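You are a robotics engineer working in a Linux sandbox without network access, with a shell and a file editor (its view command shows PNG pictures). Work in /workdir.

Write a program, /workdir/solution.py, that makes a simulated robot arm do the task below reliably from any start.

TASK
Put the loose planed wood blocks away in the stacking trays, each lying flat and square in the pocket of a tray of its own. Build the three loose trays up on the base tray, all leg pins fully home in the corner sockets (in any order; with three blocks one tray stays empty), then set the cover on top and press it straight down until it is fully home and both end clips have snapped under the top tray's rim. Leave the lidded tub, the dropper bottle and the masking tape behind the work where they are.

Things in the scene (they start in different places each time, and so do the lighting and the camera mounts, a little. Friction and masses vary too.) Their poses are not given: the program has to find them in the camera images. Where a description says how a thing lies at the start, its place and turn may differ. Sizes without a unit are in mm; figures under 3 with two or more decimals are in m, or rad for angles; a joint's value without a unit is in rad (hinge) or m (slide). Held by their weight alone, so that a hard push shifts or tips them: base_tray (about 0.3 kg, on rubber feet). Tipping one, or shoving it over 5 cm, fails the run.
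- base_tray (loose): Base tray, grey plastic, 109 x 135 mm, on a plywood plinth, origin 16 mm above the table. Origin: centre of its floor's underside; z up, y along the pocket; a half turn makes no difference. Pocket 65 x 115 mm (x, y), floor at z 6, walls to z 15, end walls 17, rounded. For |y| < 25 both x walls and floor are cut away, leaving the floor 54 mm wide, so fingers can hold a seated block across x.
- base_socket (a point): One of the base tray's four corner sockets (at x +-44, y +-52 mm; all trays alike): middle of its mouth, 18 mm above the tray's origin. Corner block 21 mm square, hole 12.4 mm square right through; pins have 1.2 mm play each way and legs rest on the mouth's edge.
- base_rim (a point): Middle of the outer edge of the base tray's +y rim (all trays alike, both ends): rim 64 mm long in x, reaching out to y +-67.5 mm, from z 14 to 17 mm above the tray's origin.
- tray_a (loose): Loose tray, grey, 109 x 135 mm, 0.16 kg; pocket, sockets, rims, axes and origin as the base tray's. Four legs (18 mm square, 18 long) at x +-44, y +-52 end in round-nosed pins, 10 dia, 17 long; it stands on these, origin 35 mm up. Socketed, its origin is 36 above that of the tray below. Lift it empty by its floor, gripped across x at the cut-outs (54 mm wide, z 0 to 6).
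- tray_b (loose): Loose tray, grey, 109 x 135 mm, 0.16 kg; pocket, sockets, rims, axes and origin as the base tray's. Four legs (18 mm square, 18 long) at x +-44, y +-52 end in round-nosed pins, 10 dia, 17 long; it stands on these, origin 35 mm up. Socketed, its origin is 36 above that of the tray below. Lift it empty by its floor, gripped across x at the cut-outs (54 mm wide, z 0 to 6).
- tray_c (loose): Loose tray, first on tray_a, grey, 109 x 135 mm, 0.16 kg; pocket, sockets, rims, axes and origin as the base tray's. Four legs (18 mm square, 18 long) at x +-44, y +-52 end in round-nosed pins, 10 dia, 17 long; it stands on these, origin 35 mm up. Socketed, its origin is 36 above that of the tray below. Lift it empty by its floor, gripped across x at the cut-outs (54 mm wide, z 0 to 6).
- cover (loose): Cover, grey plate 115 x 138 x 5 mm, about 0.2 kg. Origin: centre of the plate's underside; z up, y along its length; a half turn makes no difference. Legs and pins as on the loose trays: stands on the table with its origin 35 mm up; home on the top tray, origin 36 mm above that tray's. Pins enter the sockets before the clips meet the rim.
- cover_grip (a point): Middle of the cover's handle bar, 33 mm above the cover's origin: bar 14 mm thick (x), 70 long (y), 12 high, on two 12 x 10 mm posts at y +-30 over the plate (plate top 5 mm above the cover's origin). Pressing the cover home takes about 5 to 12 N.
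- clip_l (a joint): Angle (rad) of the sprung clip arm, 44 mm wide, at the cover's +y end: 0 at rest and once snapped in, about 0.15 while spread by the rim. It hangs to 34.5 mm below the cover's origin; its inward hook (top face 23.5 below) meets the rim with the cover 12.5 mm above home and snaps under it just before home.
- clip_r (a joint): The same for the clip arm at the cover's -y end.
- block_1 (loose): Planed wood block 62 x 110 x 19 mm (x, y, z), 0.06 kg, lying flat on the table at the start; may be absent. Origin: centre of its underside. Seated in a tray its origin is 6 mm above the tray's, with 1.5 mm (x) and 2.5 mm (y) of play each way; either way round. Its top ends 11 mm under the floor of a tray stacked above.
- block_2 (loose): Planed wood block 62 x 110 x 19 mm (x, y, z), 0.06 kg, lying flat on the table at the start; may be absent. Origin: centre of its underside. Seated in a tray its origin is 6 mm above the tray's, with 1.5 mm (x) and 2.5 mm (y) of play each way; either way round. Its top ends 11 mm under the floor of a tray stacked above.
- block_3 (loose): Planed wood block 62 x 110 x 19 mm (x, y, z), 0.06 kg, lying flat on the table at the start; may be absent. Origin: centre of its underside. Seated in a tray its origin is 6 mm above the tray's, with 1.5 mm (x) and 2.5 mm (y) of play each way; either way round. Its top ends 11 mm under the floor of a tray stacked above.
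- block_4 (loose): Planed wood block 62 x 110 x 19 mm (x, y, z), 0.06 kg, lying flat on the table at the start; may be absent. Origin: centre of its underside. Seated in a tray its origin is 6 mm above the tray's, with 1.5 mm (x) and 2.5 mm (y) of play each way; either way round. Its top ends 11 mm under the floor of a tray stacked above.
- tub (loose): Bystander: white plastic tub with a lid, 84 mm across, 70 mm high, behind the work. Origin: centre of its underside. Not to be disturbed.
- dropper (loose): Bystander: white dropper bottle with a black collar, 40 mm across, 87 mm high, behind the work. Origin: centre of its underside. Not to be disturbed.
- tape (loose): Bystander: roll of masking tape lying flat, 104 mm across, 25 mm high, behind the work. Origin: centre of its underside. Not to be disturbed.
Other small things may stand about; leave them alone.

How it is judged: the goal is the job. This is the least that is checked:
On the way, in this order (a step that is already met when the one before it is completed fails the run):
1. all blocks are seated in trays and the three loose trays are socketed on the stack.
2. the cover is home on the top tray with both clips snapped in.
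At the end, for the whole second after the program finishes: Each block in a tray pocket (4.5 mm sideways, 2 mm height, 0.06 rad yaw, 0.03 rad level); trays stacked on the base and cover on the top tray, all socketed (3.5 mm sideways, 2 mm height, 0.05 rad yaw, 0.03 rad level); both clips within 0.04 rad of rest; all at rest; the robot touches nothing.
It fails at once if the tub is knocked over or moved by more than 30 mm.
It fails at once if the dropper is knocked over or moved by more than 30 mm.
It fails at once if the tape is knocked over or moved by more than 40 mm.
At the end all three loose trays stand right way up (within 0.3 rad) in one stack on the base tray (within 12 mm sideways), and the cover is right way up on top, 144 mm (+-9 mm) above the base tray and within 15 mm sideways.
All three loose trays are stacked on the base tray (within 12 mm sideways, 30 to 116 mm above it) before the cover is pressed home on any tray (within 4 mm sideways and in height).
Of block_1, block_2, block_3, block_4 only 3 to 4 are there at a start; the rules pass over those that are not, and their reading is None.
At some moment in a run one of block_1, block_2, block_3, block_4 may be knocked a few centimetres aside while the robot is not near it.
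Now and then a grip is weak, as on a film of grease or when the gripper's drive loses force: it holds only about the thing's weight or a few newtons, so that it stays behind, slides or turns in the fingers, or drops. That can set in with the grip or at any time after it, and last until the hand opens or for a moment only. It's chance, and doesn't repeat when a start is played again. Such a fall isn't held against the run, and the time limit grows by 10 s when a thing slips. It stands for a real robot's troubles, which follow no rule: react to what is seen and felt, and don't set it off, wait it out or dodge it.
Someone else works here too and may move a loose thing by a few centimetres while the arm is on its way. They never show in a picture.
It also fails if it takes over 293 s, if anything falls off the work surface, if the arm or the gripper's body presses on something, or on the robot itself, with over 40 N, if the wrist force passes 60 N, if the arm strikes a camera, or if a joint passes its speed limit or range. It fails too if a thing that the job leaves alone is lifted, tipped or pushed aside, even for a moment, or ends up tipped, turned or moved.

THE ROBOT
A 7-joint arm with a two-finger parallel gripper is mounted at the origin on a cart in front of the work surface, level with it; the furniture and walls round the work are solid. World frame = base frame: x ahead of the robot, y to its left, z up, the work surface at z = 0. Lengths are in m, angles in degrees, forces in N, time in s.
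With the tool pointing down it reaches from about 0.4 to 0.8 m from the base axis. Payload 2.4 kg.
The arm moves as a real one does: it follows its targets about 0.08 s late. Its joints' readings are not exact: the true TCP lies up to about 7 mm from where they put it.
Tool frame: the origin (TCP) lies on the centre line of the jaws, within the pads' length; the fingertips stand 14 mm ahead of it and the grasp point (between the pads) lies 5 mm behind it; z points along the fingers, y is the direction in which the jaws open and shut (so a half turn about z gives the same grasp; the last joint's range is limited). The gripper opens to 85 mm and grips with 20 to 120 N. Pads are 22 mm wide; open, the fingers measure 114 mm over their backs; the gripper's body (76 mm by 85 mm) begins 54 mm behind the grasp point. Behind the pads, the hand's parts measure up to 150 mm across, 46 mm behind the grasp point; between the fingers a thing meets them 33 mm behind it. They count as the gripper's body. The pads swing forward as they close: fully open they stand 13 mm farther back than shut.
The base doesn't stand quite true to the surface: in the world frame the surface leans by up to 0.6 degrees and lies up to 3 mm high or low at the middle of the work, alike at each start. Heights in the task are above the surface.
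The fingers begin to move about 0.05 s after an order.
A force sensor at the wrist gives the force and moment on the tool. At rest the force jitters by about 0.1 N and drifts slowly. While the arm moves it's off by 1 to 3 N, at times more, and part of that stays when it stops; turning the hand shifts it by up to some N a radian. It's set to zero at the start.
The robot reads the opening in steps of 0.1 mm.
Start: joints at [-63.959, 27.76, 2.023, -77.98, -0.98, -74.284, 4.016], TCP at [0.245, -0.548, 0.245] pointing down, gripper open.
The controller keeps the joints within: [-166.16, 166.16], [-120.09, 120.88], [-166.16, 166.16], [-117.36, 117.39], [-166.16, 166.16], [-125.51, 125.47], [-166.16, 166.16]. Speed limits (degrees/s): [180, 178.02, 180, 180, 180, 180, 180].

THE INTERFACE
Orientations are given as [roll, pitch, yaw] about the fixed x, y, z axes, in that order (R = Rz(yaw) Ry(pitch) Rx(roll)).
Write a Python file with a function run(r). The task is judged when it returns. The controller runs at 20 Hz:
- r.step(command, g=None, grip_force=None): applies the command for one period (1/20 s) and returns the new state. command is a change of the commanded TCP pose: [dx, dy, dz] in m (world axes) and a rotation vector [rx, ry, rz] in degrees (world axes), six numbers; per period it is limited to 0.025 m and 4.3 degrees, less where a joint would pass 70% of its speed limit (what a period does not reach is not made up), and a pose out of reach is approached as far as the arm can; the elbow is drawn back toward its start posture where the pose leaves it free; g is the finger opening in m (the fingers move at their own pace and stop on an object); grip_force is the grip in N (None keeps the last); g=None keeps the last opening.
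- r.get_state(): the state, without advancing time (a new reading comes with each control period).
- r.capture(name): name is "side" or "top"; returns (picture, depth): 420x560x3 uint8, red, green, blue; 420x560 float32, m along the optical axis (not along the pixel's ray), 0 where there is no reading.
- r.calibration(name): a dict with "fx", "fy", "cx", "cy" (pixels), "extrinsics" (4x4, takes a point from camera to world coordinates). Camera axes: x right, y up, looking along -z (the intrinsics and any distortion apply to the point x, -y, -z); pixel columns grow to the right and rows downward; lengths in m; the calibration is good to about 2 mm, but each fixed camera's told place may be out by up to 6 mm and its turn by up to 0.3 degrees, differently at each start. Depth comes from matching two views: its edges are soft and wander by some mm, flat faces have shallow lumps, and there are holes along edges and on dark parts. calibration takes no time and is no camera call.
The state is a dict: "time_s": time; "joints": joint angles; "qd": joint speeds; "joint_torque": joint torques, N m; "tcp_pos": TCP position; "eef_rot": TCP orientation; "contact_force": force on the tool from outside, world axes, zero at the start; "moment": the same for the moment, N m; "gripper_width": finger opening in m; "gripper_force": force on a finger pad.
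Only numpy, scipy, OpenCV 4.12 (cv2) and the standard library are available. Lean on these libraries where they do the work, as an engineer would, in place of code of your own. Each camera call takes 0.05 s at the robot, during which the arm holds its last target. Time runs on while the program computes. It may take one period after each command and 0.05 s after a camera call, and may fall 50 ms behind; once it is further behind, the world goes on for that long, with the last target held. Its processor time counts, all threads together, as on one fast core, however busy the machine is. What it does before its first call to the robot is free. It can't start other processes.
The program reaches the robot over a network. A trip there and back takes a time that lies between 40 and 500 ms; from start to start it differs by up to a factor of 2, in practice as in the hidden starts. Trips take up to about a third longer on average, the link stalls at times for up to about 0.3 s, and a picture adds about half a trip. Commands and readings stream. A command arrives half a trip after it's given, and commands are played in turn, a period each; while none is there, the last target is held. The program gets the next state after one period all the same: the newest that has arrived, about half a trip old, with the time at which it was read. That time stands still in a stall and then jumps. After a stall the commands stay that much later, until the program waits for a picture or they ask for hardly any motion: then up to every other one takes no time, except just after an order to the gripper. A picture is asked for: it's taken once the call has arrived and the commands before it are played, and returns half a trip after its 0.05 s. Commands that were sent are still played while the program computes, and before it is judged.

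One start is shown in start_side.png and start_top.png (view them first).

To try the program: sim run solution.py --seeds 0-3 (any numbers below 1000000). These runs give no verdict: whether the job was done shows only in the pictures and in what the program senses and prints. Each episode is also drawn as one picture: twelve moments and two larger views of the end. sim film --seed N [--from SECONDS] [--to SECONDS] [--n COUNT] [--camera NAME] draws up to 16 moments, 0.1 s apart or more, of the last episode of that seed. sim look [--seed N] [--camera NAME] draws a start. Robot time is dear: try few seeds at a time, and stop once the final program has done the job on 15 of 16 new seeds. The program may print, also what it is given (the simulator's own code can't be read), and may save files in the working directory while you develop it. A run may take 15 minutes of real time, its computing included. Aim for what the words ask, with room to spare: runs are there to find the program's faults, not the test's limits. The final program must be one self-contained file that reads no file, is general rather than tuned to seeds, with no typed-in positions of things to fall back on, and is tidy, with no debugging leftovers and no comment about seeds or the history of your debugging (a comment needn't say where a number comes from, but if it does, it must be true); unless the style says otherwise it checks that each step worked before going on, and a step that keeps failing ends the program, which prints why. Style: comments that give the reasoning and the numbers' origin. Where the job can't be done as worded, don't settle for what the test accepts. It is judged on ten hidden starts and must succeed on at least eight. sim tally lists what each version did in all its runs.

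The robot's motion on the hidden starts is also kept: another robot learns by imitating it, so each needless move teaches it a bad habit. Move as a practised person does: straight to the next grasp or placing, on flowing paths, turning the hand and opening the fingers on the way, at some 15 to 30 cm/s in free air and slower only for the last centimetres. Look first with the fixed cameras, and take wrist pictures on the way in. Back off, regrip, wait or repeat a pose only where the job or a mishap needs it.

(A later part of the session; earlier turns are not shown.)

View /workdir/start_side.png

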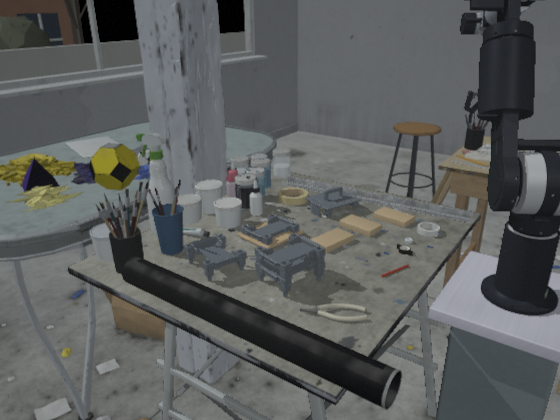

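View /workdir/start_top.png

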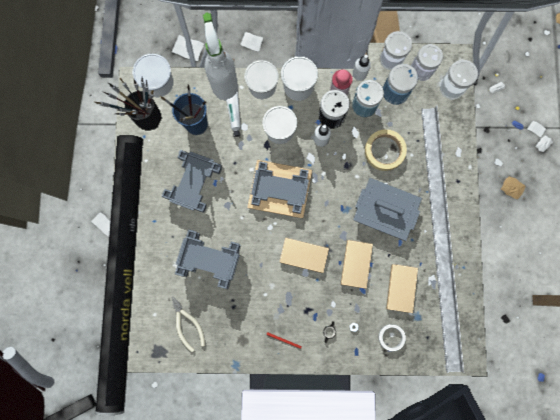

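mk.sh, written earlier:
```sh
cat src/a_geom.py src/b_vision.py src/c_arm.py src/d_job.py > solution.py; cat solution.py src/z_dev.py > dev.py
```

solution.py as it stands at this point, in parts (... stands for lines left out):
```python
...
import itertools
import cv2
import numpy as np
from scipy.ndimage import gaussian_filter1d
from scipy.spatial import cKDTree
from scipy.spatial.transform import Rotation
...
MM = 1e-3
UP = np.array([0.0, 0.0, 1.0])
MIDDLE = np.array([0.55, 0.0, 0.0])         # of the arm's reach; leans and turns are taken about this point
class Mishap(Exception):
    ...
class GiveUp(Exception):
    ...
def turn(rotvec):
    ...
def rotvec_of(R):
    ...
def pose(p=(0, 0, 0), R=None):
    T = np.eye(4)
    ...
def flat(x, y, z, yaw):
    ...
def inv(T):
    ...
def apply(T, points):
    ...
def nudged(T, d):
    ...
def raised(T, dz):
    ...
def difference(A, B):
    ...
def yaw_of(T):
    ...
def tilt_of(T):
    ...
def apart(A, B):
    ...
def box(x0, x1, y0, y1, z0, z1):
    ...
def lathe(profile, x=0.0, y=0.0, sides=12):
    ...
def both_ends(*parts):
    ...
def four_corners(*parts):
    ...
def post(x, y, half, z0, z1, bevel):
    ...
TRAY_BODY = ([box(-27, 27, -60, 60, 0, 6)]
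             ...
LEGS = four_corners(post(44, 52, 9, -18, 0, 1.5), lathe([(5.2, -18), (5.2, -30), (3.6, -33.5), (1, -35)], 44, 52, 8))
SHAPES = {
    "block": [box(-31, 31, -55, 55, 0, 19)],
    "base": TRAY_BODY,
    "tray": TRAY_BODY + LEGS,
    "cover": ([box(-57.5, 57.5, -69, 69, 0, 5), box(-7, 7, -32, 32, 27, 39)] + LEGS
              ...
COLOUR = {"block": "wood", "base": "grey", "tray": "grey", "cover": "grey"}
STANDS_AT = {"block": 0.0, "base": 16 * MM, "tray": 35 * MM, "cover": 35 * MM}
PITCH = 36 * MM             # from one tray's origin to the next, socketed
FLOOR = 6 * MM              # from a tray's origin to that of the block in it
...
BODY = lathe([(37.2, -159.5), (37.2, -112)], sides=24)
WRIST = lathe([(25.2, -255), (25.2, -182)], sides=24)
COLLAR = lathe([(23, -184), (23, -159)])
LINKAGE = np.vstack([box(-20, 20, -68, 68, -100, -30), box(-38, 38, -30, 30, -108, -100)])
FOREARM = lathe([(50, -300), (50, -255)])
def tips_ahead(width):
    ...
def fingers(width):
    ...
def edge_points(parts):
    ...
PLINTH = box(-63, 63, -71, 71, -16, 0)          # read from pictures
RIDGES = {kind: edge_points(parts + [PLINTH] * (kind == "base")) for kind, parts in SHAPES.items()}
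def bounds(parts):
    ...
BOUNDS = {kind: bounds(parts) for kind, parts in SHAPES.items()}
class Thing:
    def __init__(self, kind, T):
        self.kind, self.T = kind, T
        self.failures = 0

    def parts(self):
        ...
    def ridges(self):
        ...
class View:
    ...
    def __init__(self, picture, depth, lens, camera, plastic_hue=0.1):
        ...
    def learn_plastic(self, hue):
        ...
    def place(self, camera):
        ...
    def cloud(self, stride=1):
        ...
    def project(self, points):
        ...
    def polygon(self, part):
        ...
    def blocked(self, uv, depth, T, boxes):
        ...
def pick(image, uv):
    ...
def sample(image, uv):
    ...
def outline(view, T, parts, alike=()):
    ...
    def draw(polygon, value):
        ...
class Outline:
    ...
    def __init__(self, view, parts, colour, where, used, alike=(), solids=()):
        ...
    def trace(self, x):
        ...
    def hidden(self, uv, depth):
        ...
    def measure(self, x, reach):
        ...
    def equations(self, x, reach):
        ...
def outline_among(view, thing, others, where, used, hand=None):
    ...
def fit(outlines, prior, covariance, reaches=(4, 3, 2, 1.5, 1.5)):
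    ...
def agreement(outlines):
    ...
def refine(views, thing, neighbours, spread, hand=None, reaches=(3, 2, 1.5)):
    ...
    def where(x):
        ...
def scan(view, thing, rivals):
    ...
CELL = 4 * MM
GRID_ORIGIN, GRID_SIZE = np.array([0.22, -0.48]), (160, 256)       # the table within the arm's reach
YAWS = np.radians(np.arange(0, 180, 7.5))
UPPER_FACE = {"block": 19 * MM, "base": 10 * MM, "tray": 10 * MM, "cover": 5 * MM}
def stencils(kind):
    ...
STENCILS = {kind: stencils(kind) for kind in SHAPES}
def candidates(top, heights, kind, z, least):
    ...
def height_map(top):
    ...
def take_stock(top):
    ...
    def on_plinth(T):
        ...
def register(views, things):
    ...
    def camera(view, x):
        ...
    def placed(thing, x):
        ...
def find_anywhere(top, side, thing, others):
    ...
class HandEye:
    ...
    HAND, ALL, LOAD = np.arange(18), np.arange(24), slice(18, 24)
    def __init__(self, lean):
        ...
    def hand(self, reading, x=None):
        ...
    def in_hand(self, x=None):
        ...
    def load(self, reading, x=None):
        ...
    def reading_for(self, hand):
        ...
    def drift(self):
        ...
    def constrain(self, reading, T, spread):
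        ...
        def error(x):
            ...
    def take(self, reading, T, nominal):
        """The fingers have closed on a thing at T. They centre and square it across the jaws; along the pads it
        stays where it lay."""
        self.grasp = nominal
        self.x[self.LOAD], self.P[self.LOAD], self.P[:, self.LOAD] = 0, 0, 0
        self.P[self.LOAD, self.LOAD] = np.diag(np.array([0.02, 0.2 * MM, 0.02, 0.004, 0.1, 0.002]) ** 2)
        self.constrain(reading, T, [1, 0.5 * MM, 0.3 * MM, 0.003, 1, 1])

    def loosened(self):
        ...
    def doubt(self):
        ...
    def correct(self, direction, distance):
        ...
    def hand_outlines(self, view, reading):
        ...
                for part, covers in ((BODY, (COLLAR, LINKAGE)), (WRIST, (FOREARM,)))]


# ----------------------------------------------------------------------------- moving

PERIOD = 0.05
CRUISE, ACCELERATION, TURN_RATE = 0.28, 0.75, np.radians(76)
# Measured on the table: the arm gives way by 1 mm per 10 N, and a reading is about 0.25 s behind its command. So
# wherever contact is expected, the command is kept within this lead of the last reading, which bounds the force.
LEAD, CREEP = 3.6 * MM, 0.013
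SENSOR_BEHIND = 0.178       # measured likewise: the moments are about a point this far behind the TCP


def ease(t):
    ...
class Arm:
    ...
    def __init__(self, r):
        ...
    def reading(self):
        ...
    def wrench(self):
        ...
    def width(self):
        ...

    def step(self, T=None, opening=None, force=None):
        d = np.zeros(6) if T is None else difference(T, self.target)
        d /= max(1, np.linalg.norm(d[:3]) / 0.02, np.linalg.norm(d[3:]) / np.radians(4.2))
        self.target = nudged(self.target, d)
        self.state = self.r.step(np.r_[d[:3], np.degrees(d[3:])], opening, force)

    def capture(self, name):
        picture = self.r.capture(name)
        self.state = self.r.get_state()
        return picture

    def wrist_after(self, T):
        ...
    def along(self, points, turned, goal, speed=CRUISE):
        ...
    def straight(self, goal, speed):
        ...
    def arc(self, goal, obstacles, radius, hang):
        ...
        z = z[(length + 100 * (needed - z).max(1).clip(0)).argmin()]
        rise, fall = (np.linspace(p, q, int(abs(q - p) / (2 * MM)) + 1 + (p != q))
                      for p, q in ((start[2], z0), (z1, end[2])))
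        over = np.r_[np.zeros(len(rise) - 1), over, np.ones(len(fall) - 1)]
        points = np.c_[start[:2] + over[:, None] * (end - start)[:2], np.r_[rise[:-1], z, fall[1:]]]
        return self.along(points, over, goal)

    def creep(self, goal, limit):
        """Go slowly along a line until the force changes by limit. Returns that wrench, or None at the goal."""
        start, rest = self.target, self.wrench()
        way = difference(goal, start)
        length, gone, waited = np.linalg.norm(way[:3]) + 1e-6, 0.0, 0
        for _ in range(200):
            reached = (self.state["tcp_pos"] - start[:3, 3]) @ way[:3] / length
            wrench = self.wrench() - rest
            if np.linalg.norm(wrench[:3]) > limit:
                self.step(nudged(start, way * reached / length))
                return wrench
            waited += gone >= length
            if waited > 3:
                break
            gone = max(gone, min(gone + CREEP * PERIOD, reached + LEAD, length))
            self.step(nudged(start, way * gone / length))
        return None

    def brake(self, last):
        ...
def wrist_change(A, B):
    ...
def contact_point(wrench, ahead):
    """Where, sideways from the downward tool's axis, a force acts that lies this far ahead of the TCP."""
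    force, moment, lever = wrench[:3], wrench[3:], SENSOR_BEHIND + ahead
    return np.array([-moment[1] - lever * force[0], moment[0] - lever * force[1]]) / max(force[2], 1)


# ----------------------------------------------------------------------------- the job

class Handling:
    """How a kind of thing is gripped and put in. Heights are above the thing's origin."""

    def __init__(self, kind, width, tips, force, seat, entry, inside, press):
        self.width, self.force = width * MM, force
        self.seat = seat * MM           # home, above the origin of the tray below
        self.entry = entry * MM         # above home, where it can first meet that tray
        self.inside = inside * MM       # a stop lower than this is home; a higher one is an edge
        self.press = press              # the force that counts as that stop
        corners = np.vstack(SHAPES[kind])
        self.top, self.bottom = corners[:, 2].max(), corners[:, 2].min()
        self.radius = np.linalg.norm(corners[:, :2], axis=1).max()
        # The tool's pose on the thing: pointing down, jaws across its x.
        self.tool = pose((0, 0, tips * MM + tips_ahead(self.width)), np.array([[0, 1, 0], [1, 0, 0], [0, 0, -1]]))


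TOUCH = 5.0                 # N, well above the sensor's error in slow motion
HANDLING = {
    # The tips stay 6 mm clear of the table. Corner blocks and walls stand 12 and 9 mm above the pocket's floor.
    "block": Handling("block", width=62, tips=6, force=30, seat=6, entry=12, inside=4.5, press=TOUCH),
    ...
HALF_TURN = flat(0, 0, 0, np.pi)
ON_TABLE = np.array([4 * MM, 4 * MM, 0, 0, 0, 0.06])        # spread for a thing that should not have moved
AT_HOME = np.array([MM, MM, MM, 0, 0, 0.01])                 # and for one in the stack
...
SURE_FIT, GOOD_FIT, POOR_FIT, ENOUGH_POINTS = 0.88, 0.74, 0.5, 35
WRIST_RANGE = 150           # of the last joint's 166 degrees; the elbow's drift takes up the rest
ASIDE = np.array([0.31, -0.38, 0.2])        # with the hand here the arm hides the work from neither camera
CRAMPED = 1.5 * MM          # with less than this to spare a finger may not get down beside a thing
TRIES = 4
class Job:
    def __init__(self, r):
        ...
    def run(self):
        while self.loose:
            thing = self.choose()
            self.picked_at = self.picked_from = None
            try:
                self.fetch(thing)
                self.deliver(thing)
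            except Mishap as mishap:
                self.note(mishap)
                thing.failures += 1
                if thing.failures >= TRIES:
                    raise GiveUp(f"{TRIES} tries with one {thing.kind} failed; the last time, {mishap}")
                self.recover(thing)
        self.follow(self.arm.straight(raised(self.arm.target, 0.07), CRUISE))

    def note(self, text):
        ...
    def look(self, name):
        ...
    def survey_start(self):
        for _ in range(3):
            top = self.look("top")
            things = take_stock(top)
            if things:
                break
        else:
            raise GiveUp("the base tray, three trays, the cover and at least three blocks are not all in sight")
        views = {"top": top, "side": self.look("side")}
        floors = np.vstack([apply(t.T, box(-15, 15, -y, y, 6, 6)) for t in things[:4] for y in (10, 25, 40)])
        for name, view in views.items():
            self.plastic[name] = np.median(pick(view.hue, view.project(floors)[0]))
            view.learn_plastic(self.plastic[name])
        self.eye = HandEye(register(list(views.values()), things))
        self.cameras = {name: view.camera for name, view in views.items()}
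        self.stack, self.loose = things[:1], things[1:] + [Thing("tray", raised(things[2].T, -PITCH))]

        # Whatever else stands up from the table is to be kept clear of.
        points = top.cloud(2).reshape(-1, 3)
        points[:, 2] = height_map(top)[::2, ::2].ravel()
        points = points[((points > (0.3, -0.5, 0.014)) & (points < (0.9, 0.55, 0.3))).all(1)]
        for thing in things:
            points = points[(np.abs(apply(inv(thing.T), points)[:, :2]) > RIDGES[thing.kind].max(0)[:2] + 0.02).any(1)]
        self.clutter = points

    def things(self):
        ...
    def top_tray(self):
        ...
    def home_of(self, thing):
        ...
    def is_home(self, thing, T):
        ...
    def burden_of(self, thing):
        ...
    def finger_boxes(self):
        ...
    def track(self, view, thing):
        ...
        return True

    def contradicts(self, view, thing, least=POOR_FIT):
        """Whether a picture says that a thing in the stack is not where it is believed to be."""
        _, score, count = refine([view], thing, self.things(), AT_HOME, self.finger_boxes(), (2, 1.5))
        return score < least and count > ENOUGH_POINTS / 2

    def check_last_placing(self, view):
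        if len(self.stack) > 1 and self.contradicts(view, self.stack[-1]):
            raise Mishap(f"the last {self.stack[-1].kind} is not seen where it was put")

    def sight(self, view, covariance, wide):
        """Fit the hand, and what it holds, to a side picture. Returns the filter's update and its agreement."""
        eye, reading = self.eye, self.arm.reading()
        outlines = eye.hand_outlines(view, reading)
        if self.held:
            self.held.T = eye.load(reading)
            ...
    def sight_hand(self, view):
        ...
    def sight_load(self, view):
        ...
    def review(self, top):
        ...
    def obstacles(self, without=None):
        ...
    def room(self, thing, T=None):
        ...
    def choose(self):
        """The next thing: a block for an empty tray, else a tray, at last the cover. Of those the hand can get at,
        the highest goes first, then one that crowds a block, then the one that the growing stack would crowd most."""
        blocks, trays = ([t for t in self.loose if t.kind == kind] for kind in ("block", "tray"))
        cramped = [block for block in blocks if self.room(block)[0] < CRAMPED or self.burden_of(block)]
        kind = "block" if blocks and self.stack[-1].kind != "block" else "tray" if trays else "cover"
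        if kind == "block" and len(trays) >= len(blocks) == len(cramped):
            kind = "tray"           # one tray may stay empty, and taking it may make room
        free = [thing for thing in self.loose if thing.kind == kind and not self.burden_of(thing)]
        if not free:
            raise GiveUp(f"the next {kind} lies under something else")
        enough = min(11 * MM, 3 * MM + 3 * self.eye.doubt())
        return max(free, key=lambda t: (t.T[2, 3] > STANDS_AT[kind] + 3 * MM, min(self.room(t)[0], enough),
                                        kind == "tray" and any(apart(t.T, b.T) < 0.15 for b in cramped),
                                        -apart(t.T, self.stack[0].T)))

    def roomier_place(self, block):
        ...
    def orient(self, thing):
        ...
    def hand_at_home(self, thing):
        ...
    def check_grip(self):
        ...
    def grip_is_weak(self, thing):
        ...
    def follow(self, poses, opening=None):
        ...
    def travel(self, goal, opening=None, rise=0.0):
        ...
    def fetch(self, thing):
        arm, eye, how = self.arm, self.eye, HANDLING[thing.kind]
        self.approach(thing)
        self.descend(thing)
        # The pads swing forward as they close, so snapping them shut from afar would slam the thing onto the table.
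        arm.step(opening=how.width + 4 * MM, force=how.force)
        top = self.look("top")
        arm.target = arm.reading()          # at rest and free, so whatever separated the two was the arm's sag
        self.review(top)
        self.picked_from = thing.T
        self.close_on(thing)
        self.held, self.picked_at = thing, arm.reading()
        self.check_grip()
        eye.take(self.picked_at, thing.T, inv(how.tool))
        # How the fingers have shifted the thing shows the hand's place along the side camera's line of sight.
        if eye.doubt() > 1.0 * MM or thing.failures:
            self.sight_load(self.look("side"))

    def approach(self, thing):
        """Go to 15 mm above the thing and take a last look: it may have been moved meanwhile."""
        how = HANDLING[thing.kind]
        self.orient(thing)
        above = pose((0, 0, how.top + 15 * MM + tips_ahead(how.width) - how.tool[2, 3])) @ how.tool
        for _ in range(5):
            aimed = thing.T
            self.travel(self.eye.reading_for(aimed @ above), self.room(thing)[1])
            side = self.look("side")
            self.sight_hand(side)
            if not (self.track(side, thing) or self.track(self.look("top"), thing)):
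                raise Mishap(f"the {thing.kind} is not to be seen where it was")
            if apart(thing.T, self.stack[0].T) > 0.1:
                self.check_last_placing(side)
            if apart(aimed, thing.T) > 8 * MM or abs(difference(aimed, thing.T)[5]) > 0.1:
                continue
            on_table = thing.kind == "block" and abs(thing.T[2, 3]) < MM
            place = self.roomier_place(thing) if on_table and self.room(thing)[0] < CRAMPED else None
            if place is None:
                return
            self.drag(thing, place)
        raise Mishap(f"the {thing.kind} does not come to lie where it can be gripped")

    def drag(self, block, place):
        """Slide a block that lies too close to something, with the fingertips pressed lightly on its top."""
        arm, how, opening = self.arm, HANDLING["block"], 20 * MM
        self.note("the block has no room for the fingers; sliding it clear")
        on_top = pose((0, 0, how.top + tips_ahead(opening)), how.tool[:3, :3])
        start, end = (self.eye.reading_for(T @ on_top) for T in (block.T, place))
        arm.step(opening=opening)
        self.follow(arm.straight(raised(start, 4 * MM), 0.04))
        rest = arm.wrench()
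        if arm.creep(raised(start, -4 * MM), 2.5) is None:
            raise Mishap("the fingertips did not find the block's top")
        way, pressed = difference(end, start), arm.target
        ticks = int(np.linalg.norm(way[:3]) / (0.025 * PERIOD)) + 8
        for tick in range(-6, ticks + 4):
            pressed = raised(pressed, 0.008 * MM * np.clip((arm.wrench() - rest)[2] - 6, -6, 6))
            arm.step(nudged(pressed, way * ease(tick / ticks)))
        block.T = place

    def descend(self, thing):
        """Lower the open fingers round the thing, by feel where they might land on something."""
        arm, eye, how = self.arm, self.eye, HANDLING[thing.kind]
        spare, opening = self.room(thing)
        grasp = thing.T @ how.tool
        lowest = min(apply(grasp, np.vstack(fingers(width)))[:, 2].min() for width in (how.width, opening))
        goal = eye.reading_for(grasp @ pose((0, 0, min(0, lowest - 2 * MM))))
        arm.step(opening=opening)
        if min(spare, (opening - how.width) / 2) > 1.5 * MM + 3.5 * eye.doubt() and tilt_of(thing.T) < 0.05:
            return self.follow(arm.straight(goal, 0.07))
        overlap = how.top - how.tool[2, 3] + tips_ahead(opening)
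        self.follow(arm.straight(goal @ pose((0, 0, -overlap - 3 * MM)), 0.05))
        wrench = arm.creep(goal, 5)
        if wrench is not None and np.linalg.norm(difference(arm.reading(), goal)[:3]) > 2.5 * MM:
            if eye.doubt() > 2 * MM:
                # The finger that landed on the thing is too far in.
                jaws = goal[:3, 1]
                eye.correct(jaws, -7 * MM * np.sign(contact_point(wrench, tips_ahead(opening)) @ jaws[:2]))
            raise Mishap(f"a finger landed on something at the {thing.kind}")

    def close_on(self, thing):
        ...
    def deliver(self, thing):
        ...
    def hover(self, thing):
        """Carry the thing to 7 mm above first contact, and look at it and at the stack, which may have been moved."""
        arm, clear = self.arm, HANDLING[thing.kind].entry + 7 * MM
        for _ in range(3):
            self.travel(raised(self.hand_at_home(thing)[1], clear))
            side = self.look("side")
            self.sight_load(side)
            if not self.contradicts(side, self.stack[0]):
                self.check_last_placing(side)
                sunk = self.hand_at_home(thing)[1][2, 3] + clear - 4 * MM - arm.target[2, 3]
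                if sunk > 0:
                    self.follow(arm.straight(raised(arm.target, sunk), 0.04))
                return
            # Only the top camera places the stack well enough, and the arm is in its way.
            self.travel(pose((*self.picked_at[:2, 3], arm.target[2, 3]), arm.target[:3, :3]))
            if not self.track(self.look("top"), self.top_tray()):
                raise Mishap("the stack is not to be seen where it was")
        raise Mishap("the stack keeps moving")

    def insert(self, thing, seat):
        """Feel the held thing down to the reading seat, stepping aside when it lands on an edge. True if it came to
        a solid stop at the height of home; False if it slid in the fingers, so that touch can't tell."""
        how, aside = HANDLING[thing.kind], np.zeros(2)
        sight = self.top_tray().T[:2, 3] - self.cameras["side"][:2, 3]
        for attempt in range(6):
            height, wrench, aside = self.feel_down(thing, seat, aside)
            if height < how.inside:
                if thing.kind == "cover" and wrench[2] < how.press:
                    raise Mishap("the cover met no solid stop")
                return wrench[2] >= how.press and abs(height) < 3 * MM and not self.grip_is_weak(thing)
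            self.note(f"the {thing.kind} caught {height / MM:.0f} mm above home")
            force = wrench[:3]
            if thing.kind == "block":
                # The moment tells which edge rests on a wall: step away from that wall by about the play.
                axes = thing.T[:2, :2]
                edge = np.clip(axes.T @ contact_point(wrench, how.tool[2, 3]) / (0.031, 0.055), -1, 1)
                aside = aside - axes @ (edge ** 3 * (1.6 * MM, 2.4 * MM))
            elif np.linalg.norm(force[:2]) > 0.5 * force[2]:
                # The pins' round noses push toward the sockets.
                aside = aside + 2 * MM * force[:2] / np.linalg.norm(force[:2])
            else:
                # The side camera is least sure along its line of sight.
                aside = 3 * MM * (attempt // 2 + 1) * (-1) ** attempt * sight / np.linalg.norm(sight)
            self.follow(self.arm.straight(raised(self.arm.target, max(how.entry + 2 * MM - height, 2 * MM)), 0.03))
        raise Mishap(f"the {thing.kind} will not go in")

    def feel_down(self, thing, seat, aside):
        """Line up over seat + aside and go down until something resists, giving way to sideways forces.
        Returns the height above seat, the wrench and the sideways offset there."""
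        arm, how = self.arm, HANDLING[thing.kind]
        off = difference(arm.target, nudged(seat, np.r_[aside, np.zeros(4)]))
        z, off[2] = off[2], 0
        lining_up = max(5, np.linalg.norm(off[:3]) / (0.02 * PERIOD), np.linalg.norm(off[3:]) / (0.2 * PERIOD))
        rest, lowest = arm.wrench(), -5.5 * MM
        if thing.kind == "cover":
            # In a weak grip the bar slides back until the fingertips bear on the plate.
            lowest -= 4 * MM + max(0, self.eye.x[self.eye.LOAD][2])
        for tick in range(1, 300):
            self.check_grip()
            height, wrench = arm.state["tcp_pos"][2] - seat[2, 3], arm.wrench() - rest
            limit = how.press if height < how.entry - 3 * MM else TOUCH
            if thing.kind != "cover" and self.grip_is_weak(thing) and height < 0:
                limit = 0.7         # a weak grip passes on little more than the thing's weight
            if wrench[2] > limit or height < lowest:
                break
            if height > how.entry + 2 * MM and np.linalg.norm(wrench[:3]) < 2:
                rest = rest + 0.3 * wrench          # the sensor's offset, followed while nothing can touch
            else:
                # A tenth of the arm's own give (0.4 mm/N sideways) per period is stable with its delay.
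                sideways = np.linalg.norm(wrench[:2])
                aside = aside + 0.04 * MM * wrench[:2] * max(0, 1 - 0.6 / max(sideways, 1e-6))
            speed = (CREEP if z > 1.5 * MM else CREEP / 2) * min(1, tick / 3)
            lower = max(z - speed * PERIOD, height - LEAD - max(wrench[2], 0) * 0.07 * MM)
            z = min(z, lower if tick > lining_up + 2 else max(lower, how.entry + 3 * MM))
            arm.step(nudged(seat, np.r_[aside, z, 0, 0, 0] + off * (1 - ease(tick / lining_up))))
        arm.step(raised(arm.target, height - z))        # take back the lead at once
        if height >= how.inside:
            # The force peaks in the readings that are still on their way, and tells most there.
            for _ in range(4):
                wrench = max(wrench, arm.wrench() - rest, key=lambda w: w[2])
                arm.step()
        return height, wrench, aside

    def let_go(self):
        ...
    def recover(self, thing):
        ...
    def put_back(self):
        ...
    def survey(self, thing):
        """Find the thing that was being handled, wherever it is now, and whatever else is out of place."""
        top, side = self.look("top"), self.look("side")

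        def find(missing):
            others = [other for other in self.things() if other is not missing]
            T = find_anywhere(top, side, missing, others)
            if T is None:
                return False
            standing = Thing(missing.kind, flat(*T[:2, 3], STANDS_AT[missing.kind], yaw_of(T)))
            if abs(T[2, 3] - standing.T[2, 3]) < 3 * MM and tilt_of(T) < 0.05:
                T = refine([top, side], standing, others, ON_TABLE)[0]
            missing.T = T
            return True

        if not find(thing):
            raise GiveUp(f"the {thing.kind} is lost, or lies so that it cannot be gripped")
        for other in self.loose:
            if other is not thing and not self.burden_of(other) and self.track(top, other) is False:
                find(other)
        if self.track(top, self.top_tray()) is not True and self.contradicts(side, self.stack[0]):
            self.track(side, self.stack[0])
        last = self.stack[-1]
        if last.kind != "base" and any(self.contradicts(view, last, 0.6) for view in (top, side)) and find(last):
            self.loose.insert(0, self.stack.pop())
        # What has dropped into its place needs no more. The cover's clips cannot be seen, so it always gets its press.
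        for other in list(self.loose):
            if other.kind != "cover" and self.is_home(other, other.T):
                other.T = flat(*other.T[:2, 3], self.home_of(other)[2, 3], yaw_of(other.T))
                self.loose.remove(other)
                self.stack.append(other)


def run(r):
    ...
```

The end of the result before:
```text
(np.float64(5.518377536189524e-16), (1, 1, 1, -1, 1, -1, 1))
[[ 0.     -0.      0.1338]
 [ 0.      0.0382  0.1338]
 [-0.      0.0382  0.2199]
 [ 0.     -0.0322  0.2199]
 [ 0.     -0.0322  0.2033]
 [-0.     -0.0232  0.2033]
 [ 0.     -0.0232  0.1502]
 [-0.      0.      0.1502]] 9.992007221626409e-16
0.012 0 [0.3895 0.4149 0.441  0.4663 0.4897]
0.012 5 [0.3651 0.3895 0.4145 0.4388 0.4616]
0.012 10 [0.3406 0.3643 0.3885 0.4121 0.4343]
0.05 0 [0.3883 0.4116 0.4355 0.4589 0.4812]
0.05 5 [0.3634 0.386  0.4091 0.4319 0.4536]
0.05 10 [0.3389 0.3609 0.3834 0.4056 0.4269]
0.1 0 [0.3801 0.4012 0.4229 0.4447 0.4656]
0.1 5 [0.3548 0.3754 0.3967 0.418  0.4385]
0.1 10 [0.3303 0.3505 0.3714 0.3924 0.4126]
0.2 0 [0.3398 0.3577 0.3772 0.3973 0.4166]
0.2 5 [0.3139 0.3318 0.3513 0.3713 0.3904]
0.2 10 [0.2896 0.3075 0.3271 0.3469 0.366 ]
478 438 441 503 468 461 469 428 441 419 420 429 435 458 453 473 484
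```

```bash
cd /workdir; cat src/a_geom.py src/b_vision.py src/c_arm.py > ex3.py; cat >> ex3.py <<'E'
def run(r):
    np.set_printoptions(precision=1,suppress=True,linewidth=200)
    a=Arm(r); O=np.array([[.5,0,0.]])
    for p in ((.6,-.1,.17),(.39,0,.07),(.6,0,.17),(.36,.02,.06),(.6,0,.17),(.33,0,.06),(.6,0,.17)):
        for T in a.arc(flat(*p,0)@pose(R=np.diag([1,-1,-1])),O,.05,.01): a.step(T)
        for _ in range(7): a.step()
        print(p,difference(a.reading(),a.target)*1e3,a.state['joints'])
E
sim run ex3.py --seeds 4
```

```text
seed 4: ran (16.52 s)
  peaks (forces smoothed over 0.04 s; joint_speed as a share of its limit): {'wrist_N': 4.77, 'joint_speed': 0.7}
  printed:
    (0.6, -0.1, 0.17) [-0.3 -1.   1.3 -0.9 -1.9 -0.5] [-16.5  30.1  14.8 -85.4  -8.2 -65.4  -0.1]
    (0.39, 0, 0.07) [ 1.5  0.6  1.5  0.2 -3.6  2.5] [  28.    25.5  -27.2 -117.1   17.4  -41.1  -10.3]
    (0.6, 0, 0.17) [-0.1 -0.3  0.8 -0.3 -1.   0. ] [ 13.2  35.5 -15.6 -79.8   9.8 -66.   -3.5]
    (0.36, 0.02, 0.06) [ 0.9  0.5  1.3  1.4 -3.3  2. ] [  47.5   36.1  -49.  -117.2   39.5  -44.4  -25.9]
    (0.6, 0, 0.17) [-0.1 -0.1  1.3 -0.3 -1.8  0.3] [ 21.6  40.9 -30.9 -76.4  21.2 -68.3 -10.9]
    (0.33, 0, 0.06) [6.1 0.9 4.4 5.7 5.6 0.8] [  54.4   56.4  -71.7 -117.2   64.7  -61.4  -50.5]
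    (0.6, 0, 0.17) [ 4.4 -0.8  4.2  1.4  8.  -3.3] [ 27.6  49.3 -47.1 -71.7  35.3 -73.9 -18.7]
seed 4 drawn, picture: /workdir/pics/film_20_4.png
1 run
```

```bash
cd /workdir; python3 - <<'E'
def rep(s,a,b):
    assert a in s,a
    return s.replace(a,b)
s=open('src/a_geom.py').read()
s=rep(s,"        self.failures = 0\n","        self.failures = 0\n        self.vouched = False        # both cameras have just seen it with the arm out of the way\n")
open('src/a_geom.py','w').write(s)

s=open('src/c_arm.py').read()
a=s.index("# Measured on the table"); b=s.index("\n\ndef ease")
s=s[:a]+'''CREEP = 0.013               # m/s, wherever contact is expected
# Measured by pressing on the table: pushed down at a distance r from its axis, the arm resists with about
# STIFFNESS / r^2, and the thing it presses on pushes it inward with a share INWARD of that force.
STIFFNESS, INWARD = 3300, 0.27
SENSOR_BEHIND = 0.178       # measured likewise: the moments are about a point this far behind the TCP
'''+s[b:]
s=rep(s,'''    def capture(self''','''    def lead(self, force):
        """How far a command may run ahead of the last reading, which is some 0.25 s behind it and more in a stall,
        if a sudden contact is not to exceed this force."""
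        return force * np.sum(self.target[:2, 3] ** 2) / STIFFNESS

    def resync(self, beyond=0.0):
        """At rest, take the reading for the target: this removes the arm's sag and any step the controller cut short."""
        if np.linalg.norm(difference(self.reading(), self.target)[:3]) > beyond:
            self.target = self.reading()

    def capture(self''')
s=rep(s,"def creep(self, goal, limit):","def creep(self, goal, limit, peak=30):")
s=rep(s,"reached + LEAD, length","reached + self.lead(peak), length")
s=rep(s,'''        for _ in range(200):
            reached''','''        for _ in range(300):
            reached''')
s=rep(s,'''            if waited > 3:
                break
''','''            if waited > 3:
                return None
''')
s=rep(s,'''            self.step(nudged(start, way * gone / length))
        return None
''','''            self.step(nudged(start, way * gone / length))
        raise Mishap("the arm does not follow its commands")
''')
s=rep(s,"[1, 0.5 * MM, 0.3 * MM, 0.003, 1, 1]","[1, 0.5 * MM, 0.45 * MM, 0.003, 1, 1]")
open('src/c_arm.py','w').write(s)

s=open('src/d_job.py').read()
s=rep(s,"entry=12, inside=4.5","entry=12, inside=6")
s=rep(s,"        self.follow(self.arm.straight(raised(self.arm.target, 0.07), CRUISE))\n","        for T in self.arm.straight(raised(self.arm.target, 0.07), CRUISE):\n            self.arm.step(T)\n")
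s=rep(s,'''    def check_last_placing(self, view):
        if len(self.stack) > 1 and self.contradicts(view, self.stack[-1]):
            raise Mishap(f"the last {self.stack[-1].kind} is not seen where it was put")
''','''    def check_last_placing(self, view):
        last = self.stack[-1]
        if last.kind != "base" and not last.vouched and self.contradicts(view, last):
            raise Mishap(f"the last {last.kind} is not seen where it was put")
''')
s=rep(s,'''min(self.room(t)[0], enough),
                                        kind ==''','''min(self.room(t)[0], enough),
                                        t.failures > 0, kind ==''')
s=rep(s,"the highest goes first, then one that crowds a block, then the one that the growing stack would crowd most.","the highest goes first, then one already begun, one that crowds a block, and the nearest to the stack.")
s=rep(s,'''        self.approach(thing)
        self.descend(thing)
''','''        self.descend(thing, seen=self.approach(thing))
''')
s=rep(s,"        arm.target = arm.reading()          # at rest and free, so whatever separated the two was the arm's sag\n","        arm.resync()\n")
a=s.index("    def approach("); b=s.index("            on_table = thing.kind")
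s=s[:a]+'''    def approach(self, thing):
        """Go to 15 mm above the thing and take a last look: it may have been moved meanwhile. True if it was seen."""
        arm, how = self.arm, HANDLING[thing.kind]
        self.orient(thing)
        above = pose((0, 0, how.top + 15 * MM + tips_ahead(how.width) - how.tool[2, 3])) @ how.tool
        for _ in range(5):
            self.travel(self.eye.reading_for(thing.T @ above), self.room(thing)[1])
            side = self.look("side")
            arm.resync(beyond=0 if self.eye.doubt() > 4 * MM else 3 * MM)
            self.sight_hand(side)
            verdicts = [self.track(side, thing)]
            if not verdicts[0]:
                verdicts.append(self.track(self.look("top"), thing))
            if not any(verdicts) and False in verdicts and not thing.vouched:
                raise Mishap(f"the {thing.kind} is not to be seen where it was")
            if apart(thing.T, self.stack[0].T) > 0.1:
                self.check_last_placing(side)
            off = difference(self.eye.reading_for(thing.T @ above), arm.target)
            if np.linalg.norm(off[:3]) > 12 * MM or np.linalg.norm(off[3:]) > 0.1:
                continue
'''+s[b:]
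s=rep(s,'''            if place is None:
                return
''','''            if place is None:
                return any(verdicts)
''')
s=rep(s,"arm.creep(raised(start, -4 * MM), 2.5)","arm.creep(raised(start, -4 * MM), 2.5, peak=20)")
s=rep(s,"(arm.wrench() - rest)[2] - 6, -6, 6","(arm.wrench() - rest)[2] - 8, -8, 8")
s=rep(s,"        way, pressed = difference(end, start), arm.target\n","        way, pressed = difference(end, start), arm.target\n        # The height is trimmed to keep 8 N: enough for the pads to take the block along over the table.\n")
s=rep(s,"def descend(self, thing):","def descend(self, thing, seen):")
s=rep(s,"        if min(spare, (opening - how.width) / 2) > 1.5 * MM + 3.5 * eye.doubt() and tilt_of(thing.T) < 0.05:","        if seen and min(spare, (opening - how.width) / 2) > 1.5 * MM + 3.5 * eye.doubt() and tilt_of(thing.T) < 0.05:")
s=rep(s,"        self.held, self.picked_at = thing, arm.reading()\n","        self.held, self.picked_at, thing.vouched = thing, arm.reading(), False\n")
s=rep(s,'''        for _ in range(3):
            self.travel(raised(self.hand_at_home(thing)[1], clear))
            side = self.look("side")
            self.sight_load(side)
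            if not self.contradicts(side, self.stack[0]):''','''        confirmed = False
        for _ in range(3):
            self.travel(raised(self.hand_at_home(thing)[1], clear))
            side = self.look("side")
            arm.resync(beyond=3 * MM)
            self.sight_load(side)
            if confirmed or not self.contradicts(side, self.stack[0]):''')
s=rep(s,'''            if not self.track(self.look("top"), self.top_tray()):
                raise Mishap("the stack is not to be seen where it was")
''','''            believed = self.top_tray().T
            if not self.track(self.look("top"), self.top_tray()):
                raise Mishap("the stack is not to be seen where it was")
            confirmed = apart(believed, self.top_tray().T) < 3 * MM
''')
s=rep(s,'''                    raise Mishap("the cover met no solid stop")
                return wrench[2] >= how.press and abs(height) < 3 * MM and not self.grip_is_weak(thing)
''','''                    self.let_go()           # if a clip has caught, lifting would take the top tray along
                    raise Mishap("the cover met no solid stop")
                expected = abs(height) < 2.2 * MM + self.eye.doubt()
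                return wrench[2] >= how.press and expected and not self.grip_is_weak(thing)
''')
s=rep(s,"            force = wrench[:3]\n","            push = wrench[:2] + INWARD * wrench[2] * seat[:2, 3] / np.linalg.norm(seat[:2, 3])\n")
s=rep(s,"np.linalg.norm(force[:2]) > 0.5 * force[2]:","np.linalg.norm(push) > 0.22 * wrench[2]:")
s=rep(s,"aside + 2 * MM * force[:2] / np.linalg.norm(force[:2])","aside + 2.5 * MM * push / np.linalg.norm(push)")
s=rep(s,"height - LEAD - max(wrench[2], 0) * 0.07 * MM)","height - arm.lead(32 + 0.5 * max(wrench[2], 0)))")
s=rep(s,'''            missing.T = T
            return True
''','''            missing.T, missing.vouched = T, True
            return True
''')
s=rep(s,'''        if last.kind != "base" and any(self.contradicts(view, last, 0.6) for view in (top, side)) and find(last):
            self.loose.insert(0, self.stack.pop())
''','''        if last.kind != "base" and any(self.contradicts(view, last, 0.6) for view in (top, side)) and find(last):
            self.loose.insert(0, self.stack.pop())
''')
open('src/d_job.py','w').write(s)
E
sh mk.sh; cat solution.py > per.py; cat >> per.py <<'E'

import pickle
_fit=fit; L=[]
def fit(o,*a): L[:]=o; return _fit(o,*a)
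def run(r):
    caps=[]; 
    class R:
        get_state=r.get_state; calibration=r.calibration
        def capture(s,n): caps.append(r.capture(n)); return caps[-1]
    try:
        j=Job(R()); sc=[round(agreement([o]),2) for o in L]
        out='min top %.2f side %.2f hue %.2f %.2f lean %s n %d: '%(min(sc[::2]),min(sc[1::2]),j.plastic['top'],j.plastic['side'],(j.eye.x[2:5]*1e3).round(1),len(j.loose))
        j.eye.P*=1
        while j.loose:
            t=j.choose(); out+=' %s%d'%(t.kind[0],j.room(t)[0]*1e3); t.T=j.home_of(t); j.loose.remove(t); j.stack.append(t); j.eye.P[:3,:3]=np.eye(3)*1e-6
        print(out)
    except GiveUp as e: print('FAIL',e)
    pickle.dump(dict(top=caps[:1],side=caps[-1:],cal_top=r.calibration('top'),cal_side=r.calibration('side'),s=r.get_state()),open('data/p%d.pkl'%round(r.calibration('top')['extrinsics'][0,3]*1e6),'wb'))
E
time sim run per.py --seeds 100-131 | grep -v -E "peaks|printed|^seed"
```

```text
    Traceback (most recent call last):
      File "/workdir/per.py", line 1393, in run
        j=Job(R()); sc=[round(agreement([o]),2) for o in L]
      File "/workdir/per.py", line 828, in __init__
        self.arm = Arm(r)
                   ~~~^^^
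      File "/workdir/per.py", line 660, in __init__
        self.r, self.state = r, r.get_state()
                                ~~~~~~~~~~~^^
    TypeError: make.<locals>.<lambda>() takes 0 positional arguments but 1 was given
    Traceback (most recent call last):
      File "/workdir/per.py", line 1393, in run
        j=Job(R()); sc=[round(agreement([o]),2) for o in L]
      File "/workdir/per.py", line 828, in __init__
        self.arm = Arm(r)
                   ~~~^^^
      File "/workdir/per.py", line 660, in __init__
        self.r, self.state = r, r.get_state()
                                ~~~~~~~~~~~^^
    TypeError: make.<locals>.<lambda>() takes 0 positional arguments but 1 was given
    Traceback (most recent call last):
      File "/workdir/per.py", line 1393, in run
        j=Job(R()); sc=[round(agreement([o]),2) for o in L]
      File "/workdir/per.py", line 828, in __init__
        self.arm = Arm(r)
                   ~~~^^^
      File "/workdir/per.py", line 660, in __init__
        self.r, self.state = r, r.get_state()
                                ~~~~~~~~~~~^^
    TypeError: make.<locals>.<lambda>() takes 0 positional arguments but 1 was given
    Traceback (most recent call last):
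      File "/workdir/per.py", line 1393, in run
        j=Job(R()); sc=[round(agreement([o]),2) for o in L]
      File "/workdir/per.py", line 828, in __init__
        self.arm = Arm(r)
                   ~~~^^^
      File "/workdir/per.py", line 660, in __init__
        self.r, self.state = r, r.get_state()
                                ~~~~~~~~~~~^^
    TypeError: make.<locals>.<lambda>() takes 0 positional arguments but 1 was given
    Traceback (most recent call last):
      File "/workdir/per.py", line 1393, in run
        j=Job(R()); sc=[round(agreement([o]),2) for o in L]
      File "/workdir/per.py", line 828, in __init__
        self.arm = Arm(r)
                   ~~~^^^
      File "/workdir/per.py", line 660, in __init__
        self.r, self.state = r, r.get_state()
                                ~~~~~~~~~~~^^
    TypeError: make.<locals>.<lambda>() takes 0 positional arguments but 1 was given
    Traceback (most recent call last):
      File "/workdir/per.py", line 1393, in run
        j=Job(R()); sc=[round(agreement([o]),2) for o in L]
      File "/workdir/per.py", line 828, in __init__
        self.arm = Arm(r)
                   ~~~^^^
      File "/workdir/per.py", line 660, in __init__
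        self.r, self.state = r, r.get_state()
                                ~~~~~~~~~~~^^
    TypeError: make.<locals>.<lambda>() takes 0 positional arguments but 1 was given
    Traceback (most recent call last):
      File "/workdir/per.py", line 1393, in run
        j=Job(R()); sc=[round(agreement([o]),2) for o in L]
      File "/workdir/per.py", line 828, in __init__
        self.arm = Arm(r)
                   ~~~^^^
      File "/workdir/per.py", line 660, in __init__
        self.r, self.state = r, r.get_state()
                                ~~~~~~~~~~~^^
    TypeError: make.<locals>.<lambda>() takes 0 positional arguments but 1 was given
    Traceback (most recent call last):
      File "/workdir/per.py", line 1393, in run
        j=Job(R()); sc=[round(agreement([o]),2) for o in L]
      File "/workdir/per.py", line 828, in __init__
        self.arm = Arm(r)
                   ~~~^^^
      File "/workdir/per.py", line 660, in __init__
        self.r, self.state = r, r.get_state()
                                ~~~~~~~~~~~^^
    TypeError: make.<locals>.<lambda>() takes 0 positional arguments but 1 was given
    Traceback (most recent call last):
      File "/workdir/per.py", line 1393, in run
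        j=Job(R()); sc=[round(agreement([o]),2) for o in L]
      File "/workdir/per.py", line 828, in __init__
        self.arm = Arm(r)
                   ~~~^^^
      File "/workdir/per.py", line 660, in __init__
        self.r, self.state = r, r.get_state()
                                ~~~~~~~~~~~^^
    TypeError: make.<locals>.<lambda>() takes 0 positional arguments but 1 was given
    Traceback (most recent call last):
      File "/workdir/per.py", line 1393, in run
        j=Job(R()); sc=[round(agreement([o]),2) for o in L]
      File "/workdir/per.py", line 828, in __init__
        self.arm = Arm(r)
                   ~~~^^^
      File "/workdir/per.py", line 660, in __init__
        self.r, self.state = r, r.get_state()
                                ~~~~~~~~~~~^^
    TypeError: make.<locals>.<lambda>() takes 0 positional arguments but 1 was given
    Traceback (most recent call last):
      File "/workdir/per.py", line 1393, in run
        j=Job(R()); sc=[round(agreement([o]),2) for o in L]
      File "/workdir/per.py", line 828, in __init__
        self.arm = Arm(r)
                   ~~~^^^
      File "/workdir/per.py", line 660, in __init__
        self.r, self.state = r, r.get_state()
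                                ~~~~~~~~~~~^^
    TypeError: make.<locals>.<lambda>() takes 0 positional arguments but 1 was given
    Traceback (most recent call last):
      File "/workdir/per.py", line 1393, in run
        j=Job(R()); sc=[round(agreement([o]),2) for o in L]
      File "/workdir/per.py", line 828, in __init__
        self.arm = Arm(r)
                   ~~~^^^
      File "/workdir/per.py", line 660, in __init__
        self.r, self.state = r, r.get_state()
                                ~~~~~~~~~~~^^
    TypeError: make.<locals>.<lambda>() takes 0 positional arguments but 1 was given
    Traceback (most recent call last):
      File "/workdir/per.py", line 1393, in run
        j=Job(R()); sc=[round(agreement([o]),2) for o in L]
      File "/workdir/per.py", line 828, in __init__
        self.arm = Arm(r)
                   ~~~^^^
      File "/workdir/per.py", line 660, in __init__
        self.r, self.state = r, r.get_state()
                                ~~~~~~~~~~~^^
    TypeError: make.<locals>.<lambda>() takes 0 positional arguments but 1 was given
    Traceback (most recent call last):
      File "/workdir/per.py", line 1393, in run
        j=Job(R()); sc=[round(agreement([o]),2) for o in L]
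      File "/workdir/per.py", line 828, in __init__
        self.arm = Arm(r)
                   ~~~^^^
      File "/workdir/per.py", line 660, in __init__
        self.r, self.state = r, r.get_state()
                                ~~~~~~~~~~~^^
    TypeError: make.<locals>.<lambda>() takes 0 positional arguments but 1 was given
    Traceback (most recent call last):
      File "/workdir/per.py", line 1393, in run
        j=Job(R()); sc=[round(agreement([o]),2) for o in L]
      File "/workdir/per.py", line 828, in __init__
        self.arm = Arm(r)
                   ~~~^^^
      File "/workdir/per.py", line 660, in __init__
        self.r, self.state = r, r.get_state()
                                ~~~~~~~~~~~^^
    TypeError: make.<locals>.<lambda>() takes 0 positional arguments but 1 was given
    Traceback (most recent call last):
      File "/workdir/per.py", line 1393, in run
        j=Job(R()); sc=[round(agreement([o]),2) for o in L]
      File "/workdir/per.py", line 828, in __init__
        self.arm = Arm(r)
                   ~~~^^^
      File "/workdir/per.py", line 660, in __init__
        self.r, self.state = r, r.get_state()
                                ~~~~~~~~~~~^^
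    TypeError: make.<locals>.<lambda>() takes 0 positional arguments but 1 was given
    Traceback (most recent call last):
      File "/workdir/per.py", line 1393, in run
        j=Job(R()); sc=[round(agreement([o]),2) for o in L]
      File "/workdir/per.py", line 828, in __init__
        self.arm = Arm(r)
                   ~~~^^^
      File "/workdir/per.py", line 660, in __init__
        self.r, self.state = r, r.get_state()
                                ~~~~~~~~~~~^^
    TypeError: make.<locals>.<lambda>() takes 0 positional arguments but 1 was given
    Traceback (most recent call last):
      File "/workdir/per.py", line 1393, in run
        j=Job(R()); sc=[round(agreement([o]),2) for o in L]
      File "/workdir/per.py", line 828, in __init__
        self.arm = Arm(r)
                   ~~~^^^
      File "/workdir/per.py", line 660, in __init__
        self.r, self.state = r, r.get_state()
                                ~~~~~~~~~~~^^
    TypeError: make.<locals>.<lambda>() takes 0 positional arguments but 1 was given
    Traceback (most recent call last):
      File "/workdir/per.py", line 1393, in run
        j=Job(R()); sc=[round(agreement([o]),2) for o in L]
      File "/workdir/per.py", line 828, in __init__
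        self.arm = Arm(r)
                   ~~~^^^
      File "/workdir/per.py", line 660, in __init__
        self.r, self.state = r, r.get_state()
                                ~~~~~~~~~~~^^
    TypeError: make.<locals>.<lambda>() takes 0 positional arguments but 1 was given
    Traceback (most recent call last):
      File "/workdir/per.py", line 1393, in run
        j=Job(R()); sc=[round(agreement([o]),2) for o in L]
      File "/workdir/per.py", line 828, in __init__
        self.arm = Arm(r)
                   ~~~^^^
      File "/workdir/per.py", line 660, in __init__
        self.r, self.state = r, r.get_state()
                                ~~~~~~~~~~~^^
    TypeError: make.<locals>.<lambda>() takes 0 positional arguments but 1 was given
    Traceback (most recent call last):
      File "/workdir/per.py", line 1393, in run
        j=Job(R()); sc=[round(agreement([o]),2) for o in L]
      File "/workdir/per.py", line 828, in __init__
        self.arm = Arm(r)
                   ~~~^^^
      File "/workdir/per.py", line 660, in __init__
        self.r, self.state = r, r.get_state()
                                ~~~~~~~~~~~^^
    TypeError: make.<locals>.<lambda>() takes 0 positional arguments but 1 was given
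    Traceback (most recent call last):
      File "/workdir/per.py", line 1393, in run
        j=Job(R()); sc=[round(agreement([o]),2) for o in L]
      File "/workdir/per.py", line 828, in __init__
        self.arm = Arm(r)
                   ~~~^^^
      File "/workdir/per.py", line 660, in __init__
        self.r, self.state = r, r.get_state()
                                ~~~~~~~~~~~^^
    TypeError: make.<locals>.<lambda>() takes 0 positional arguments but 1 was given
    Traceback (most recent call last):
      File "/workdir/per.py", line 1393, in run
        j=Job(R()); sc=[round(agreement([o]),2) for o in L]
      File "/workdir/per.py", line 828, in __init__
        self.arm = Arm(r)
                   ~~~^^^
      File "/workdir/per.py", line 660, in __init__
        self.r, self.state = r, r.get_state()
                                ~~~~~~~~~~~^^
    TypeError: make.<locals>.<lambda>() takes 0 positional arguments but 1 was given
    Traceback (most recent call last):
      File "/workdir/per.py", line 1393, in run
        j=Job(R()); sc=[round(agreement([o]),2) for o in L]
      File "/workdir/per.py", line 828, in __init__
        self.arm = Arm(r)
                   ~~~^^^
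      File "/workdir/per.py", line 660, in __init__
        self.r, self.state = r, r.get_state()
                                ~~~~~~~~~~~^^
    TypeError: make.<locals>.<lambda>() takes 0 positional arguments but 1 was given
    Traceback (most recent call last):
      File "/workdir/per.py", line 1393, in run
        j=Job(R()); sc=[round(agreement([o]),2) for o in L]
      File "/workdir/per.py", line 828, in __init__
        self.arm = Arm(r)
                   ~~~^^^
      File "/workdir/per.py", line 660, in __init__
        self.r, self.state = r, r.get_state()
                                ~~~~~~~~~~~^^
    TypeError: make.<locals>.<lambda>() takes 0 positional arguments but 1 was given
    Traceback (most recent call last):
      File "/workdir/per.py", line 1393, in run
        j=Job(R()); sc=[round(agreement([o]),2) for o in L]
      File "/workdir/per.py", line 828, in __init__
        self.arm = Arm(r)
                   ~~~^^^
      File "/workdir/per.py", line 660, in __init__
        self.r, self.state = r, r.get_state()
                                ~~~~~~~~~~~^^
    TypeError: make.<locals>.<lambda>() takes 0 positional arguments but 1 was given
    Traceback (most recent call last):
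      File "/workdir/per.py", line 1393, in run
        j=Job(R()); sc=[round(agreement([o]),2) for o in L]
      File "/workdir/per.py", line 828, in __init__
        self.arm = Arm(r)
                   ~~~^^^
      File "/workdir/per.py", line 660, in __init__
        self.r, self.state = r, r.get_state()
                                ~~~~~~~~~~~^^
    TypeError: make.<locals>.<lambda>() takes 0 positional arguments but 1 was given
    Traceback (most recent call last):
      File "/workdir/per.py", line 1393, in run
        j=Job(R()); sc=[round(agreement([o]),2) for o in L]
      File "/workdir/per.py", line 828, in __init__
        self.arm = Arm(r)
                   ~~~^^^
      File "/workdir/per.py", line 660, in __init__
        self.r, self.state = r, r.get_state()
                                ~~~~~~~~~~~^^
    TypeError: make.<locals>.<lambda>() takes 0 positional arguments but 1 was given
    Traceback (most recent call last):
      File "/workdir/per.py", line 1393, in run
        j=Job(R()); sc=[round(agreement([o]),2) for o in L]
      File "/workdir/per.py", line 828, in __init__
        self.arm = Arm(r)
                   ~~~^^^
      File "/workdir/per.py", line 660, in __init__
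        self.r, self.state = r, r.get_state()
                                ~~~~~~~~~~~^^
    TypeError: make.<locals>.<lambda>() takes 0 positional arguments but 1 was given
    Traceback (most recent call last):
      File "/workdir/per.py", line 1393, in run
        j=Job(R()); sc=[round(agreement([o]),2) for o in L]
      File "/workdir/per.py", line 828, in __init__
        self.arm = Arm(r)
                   ~~~^^^
      File "/workdir/per.py", line 660, in __init__
        self.r, self.state = r, r.get_state()
                                ~~~~~~~~~~~^^
    TypeError: make.<locals>.<lambda>() takes 0 positional arguments but 1 was given
    Traceback (most recent call last):
      File "/workdir/per.py", line 1393, in run
        j=Job(R()); sc=[round(agreement([o]),2) for o in L]
      File "/workdir/per.py", line 828, in __init__
        self.arm = Arm(r)
                   ~~~^^^
      File "/workdir/per.py", line 660, in __init__
        self.r, self.state = r, r.get_state()
                                ~~~~~~~~~~~^^
    TypeError: make.<locals>.<lambda>() takes 0 positional arguments but 1 was given
    Traceback (most recent call last):
      File "/workdir/per.py", line 1393, in run
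        j=Job(R()); sc=[round(agreement([o]),2) for o in L]
      File "/workdir/per.py", line 828, in __init__
        self.arm = Arm(r)
                   ~~~^^^
      File "/workdir/per.py", line 660, in __init__
        self.r, self.state = r, r.get_state()
                                ~~~~~~~~~~~^^
    TypeError: make.<locals>.<lambda>() takes 0 positional arguments but 1 was given
32 run

real	1m6.804s
user	0m0.121s
sys	0m0.094s
```

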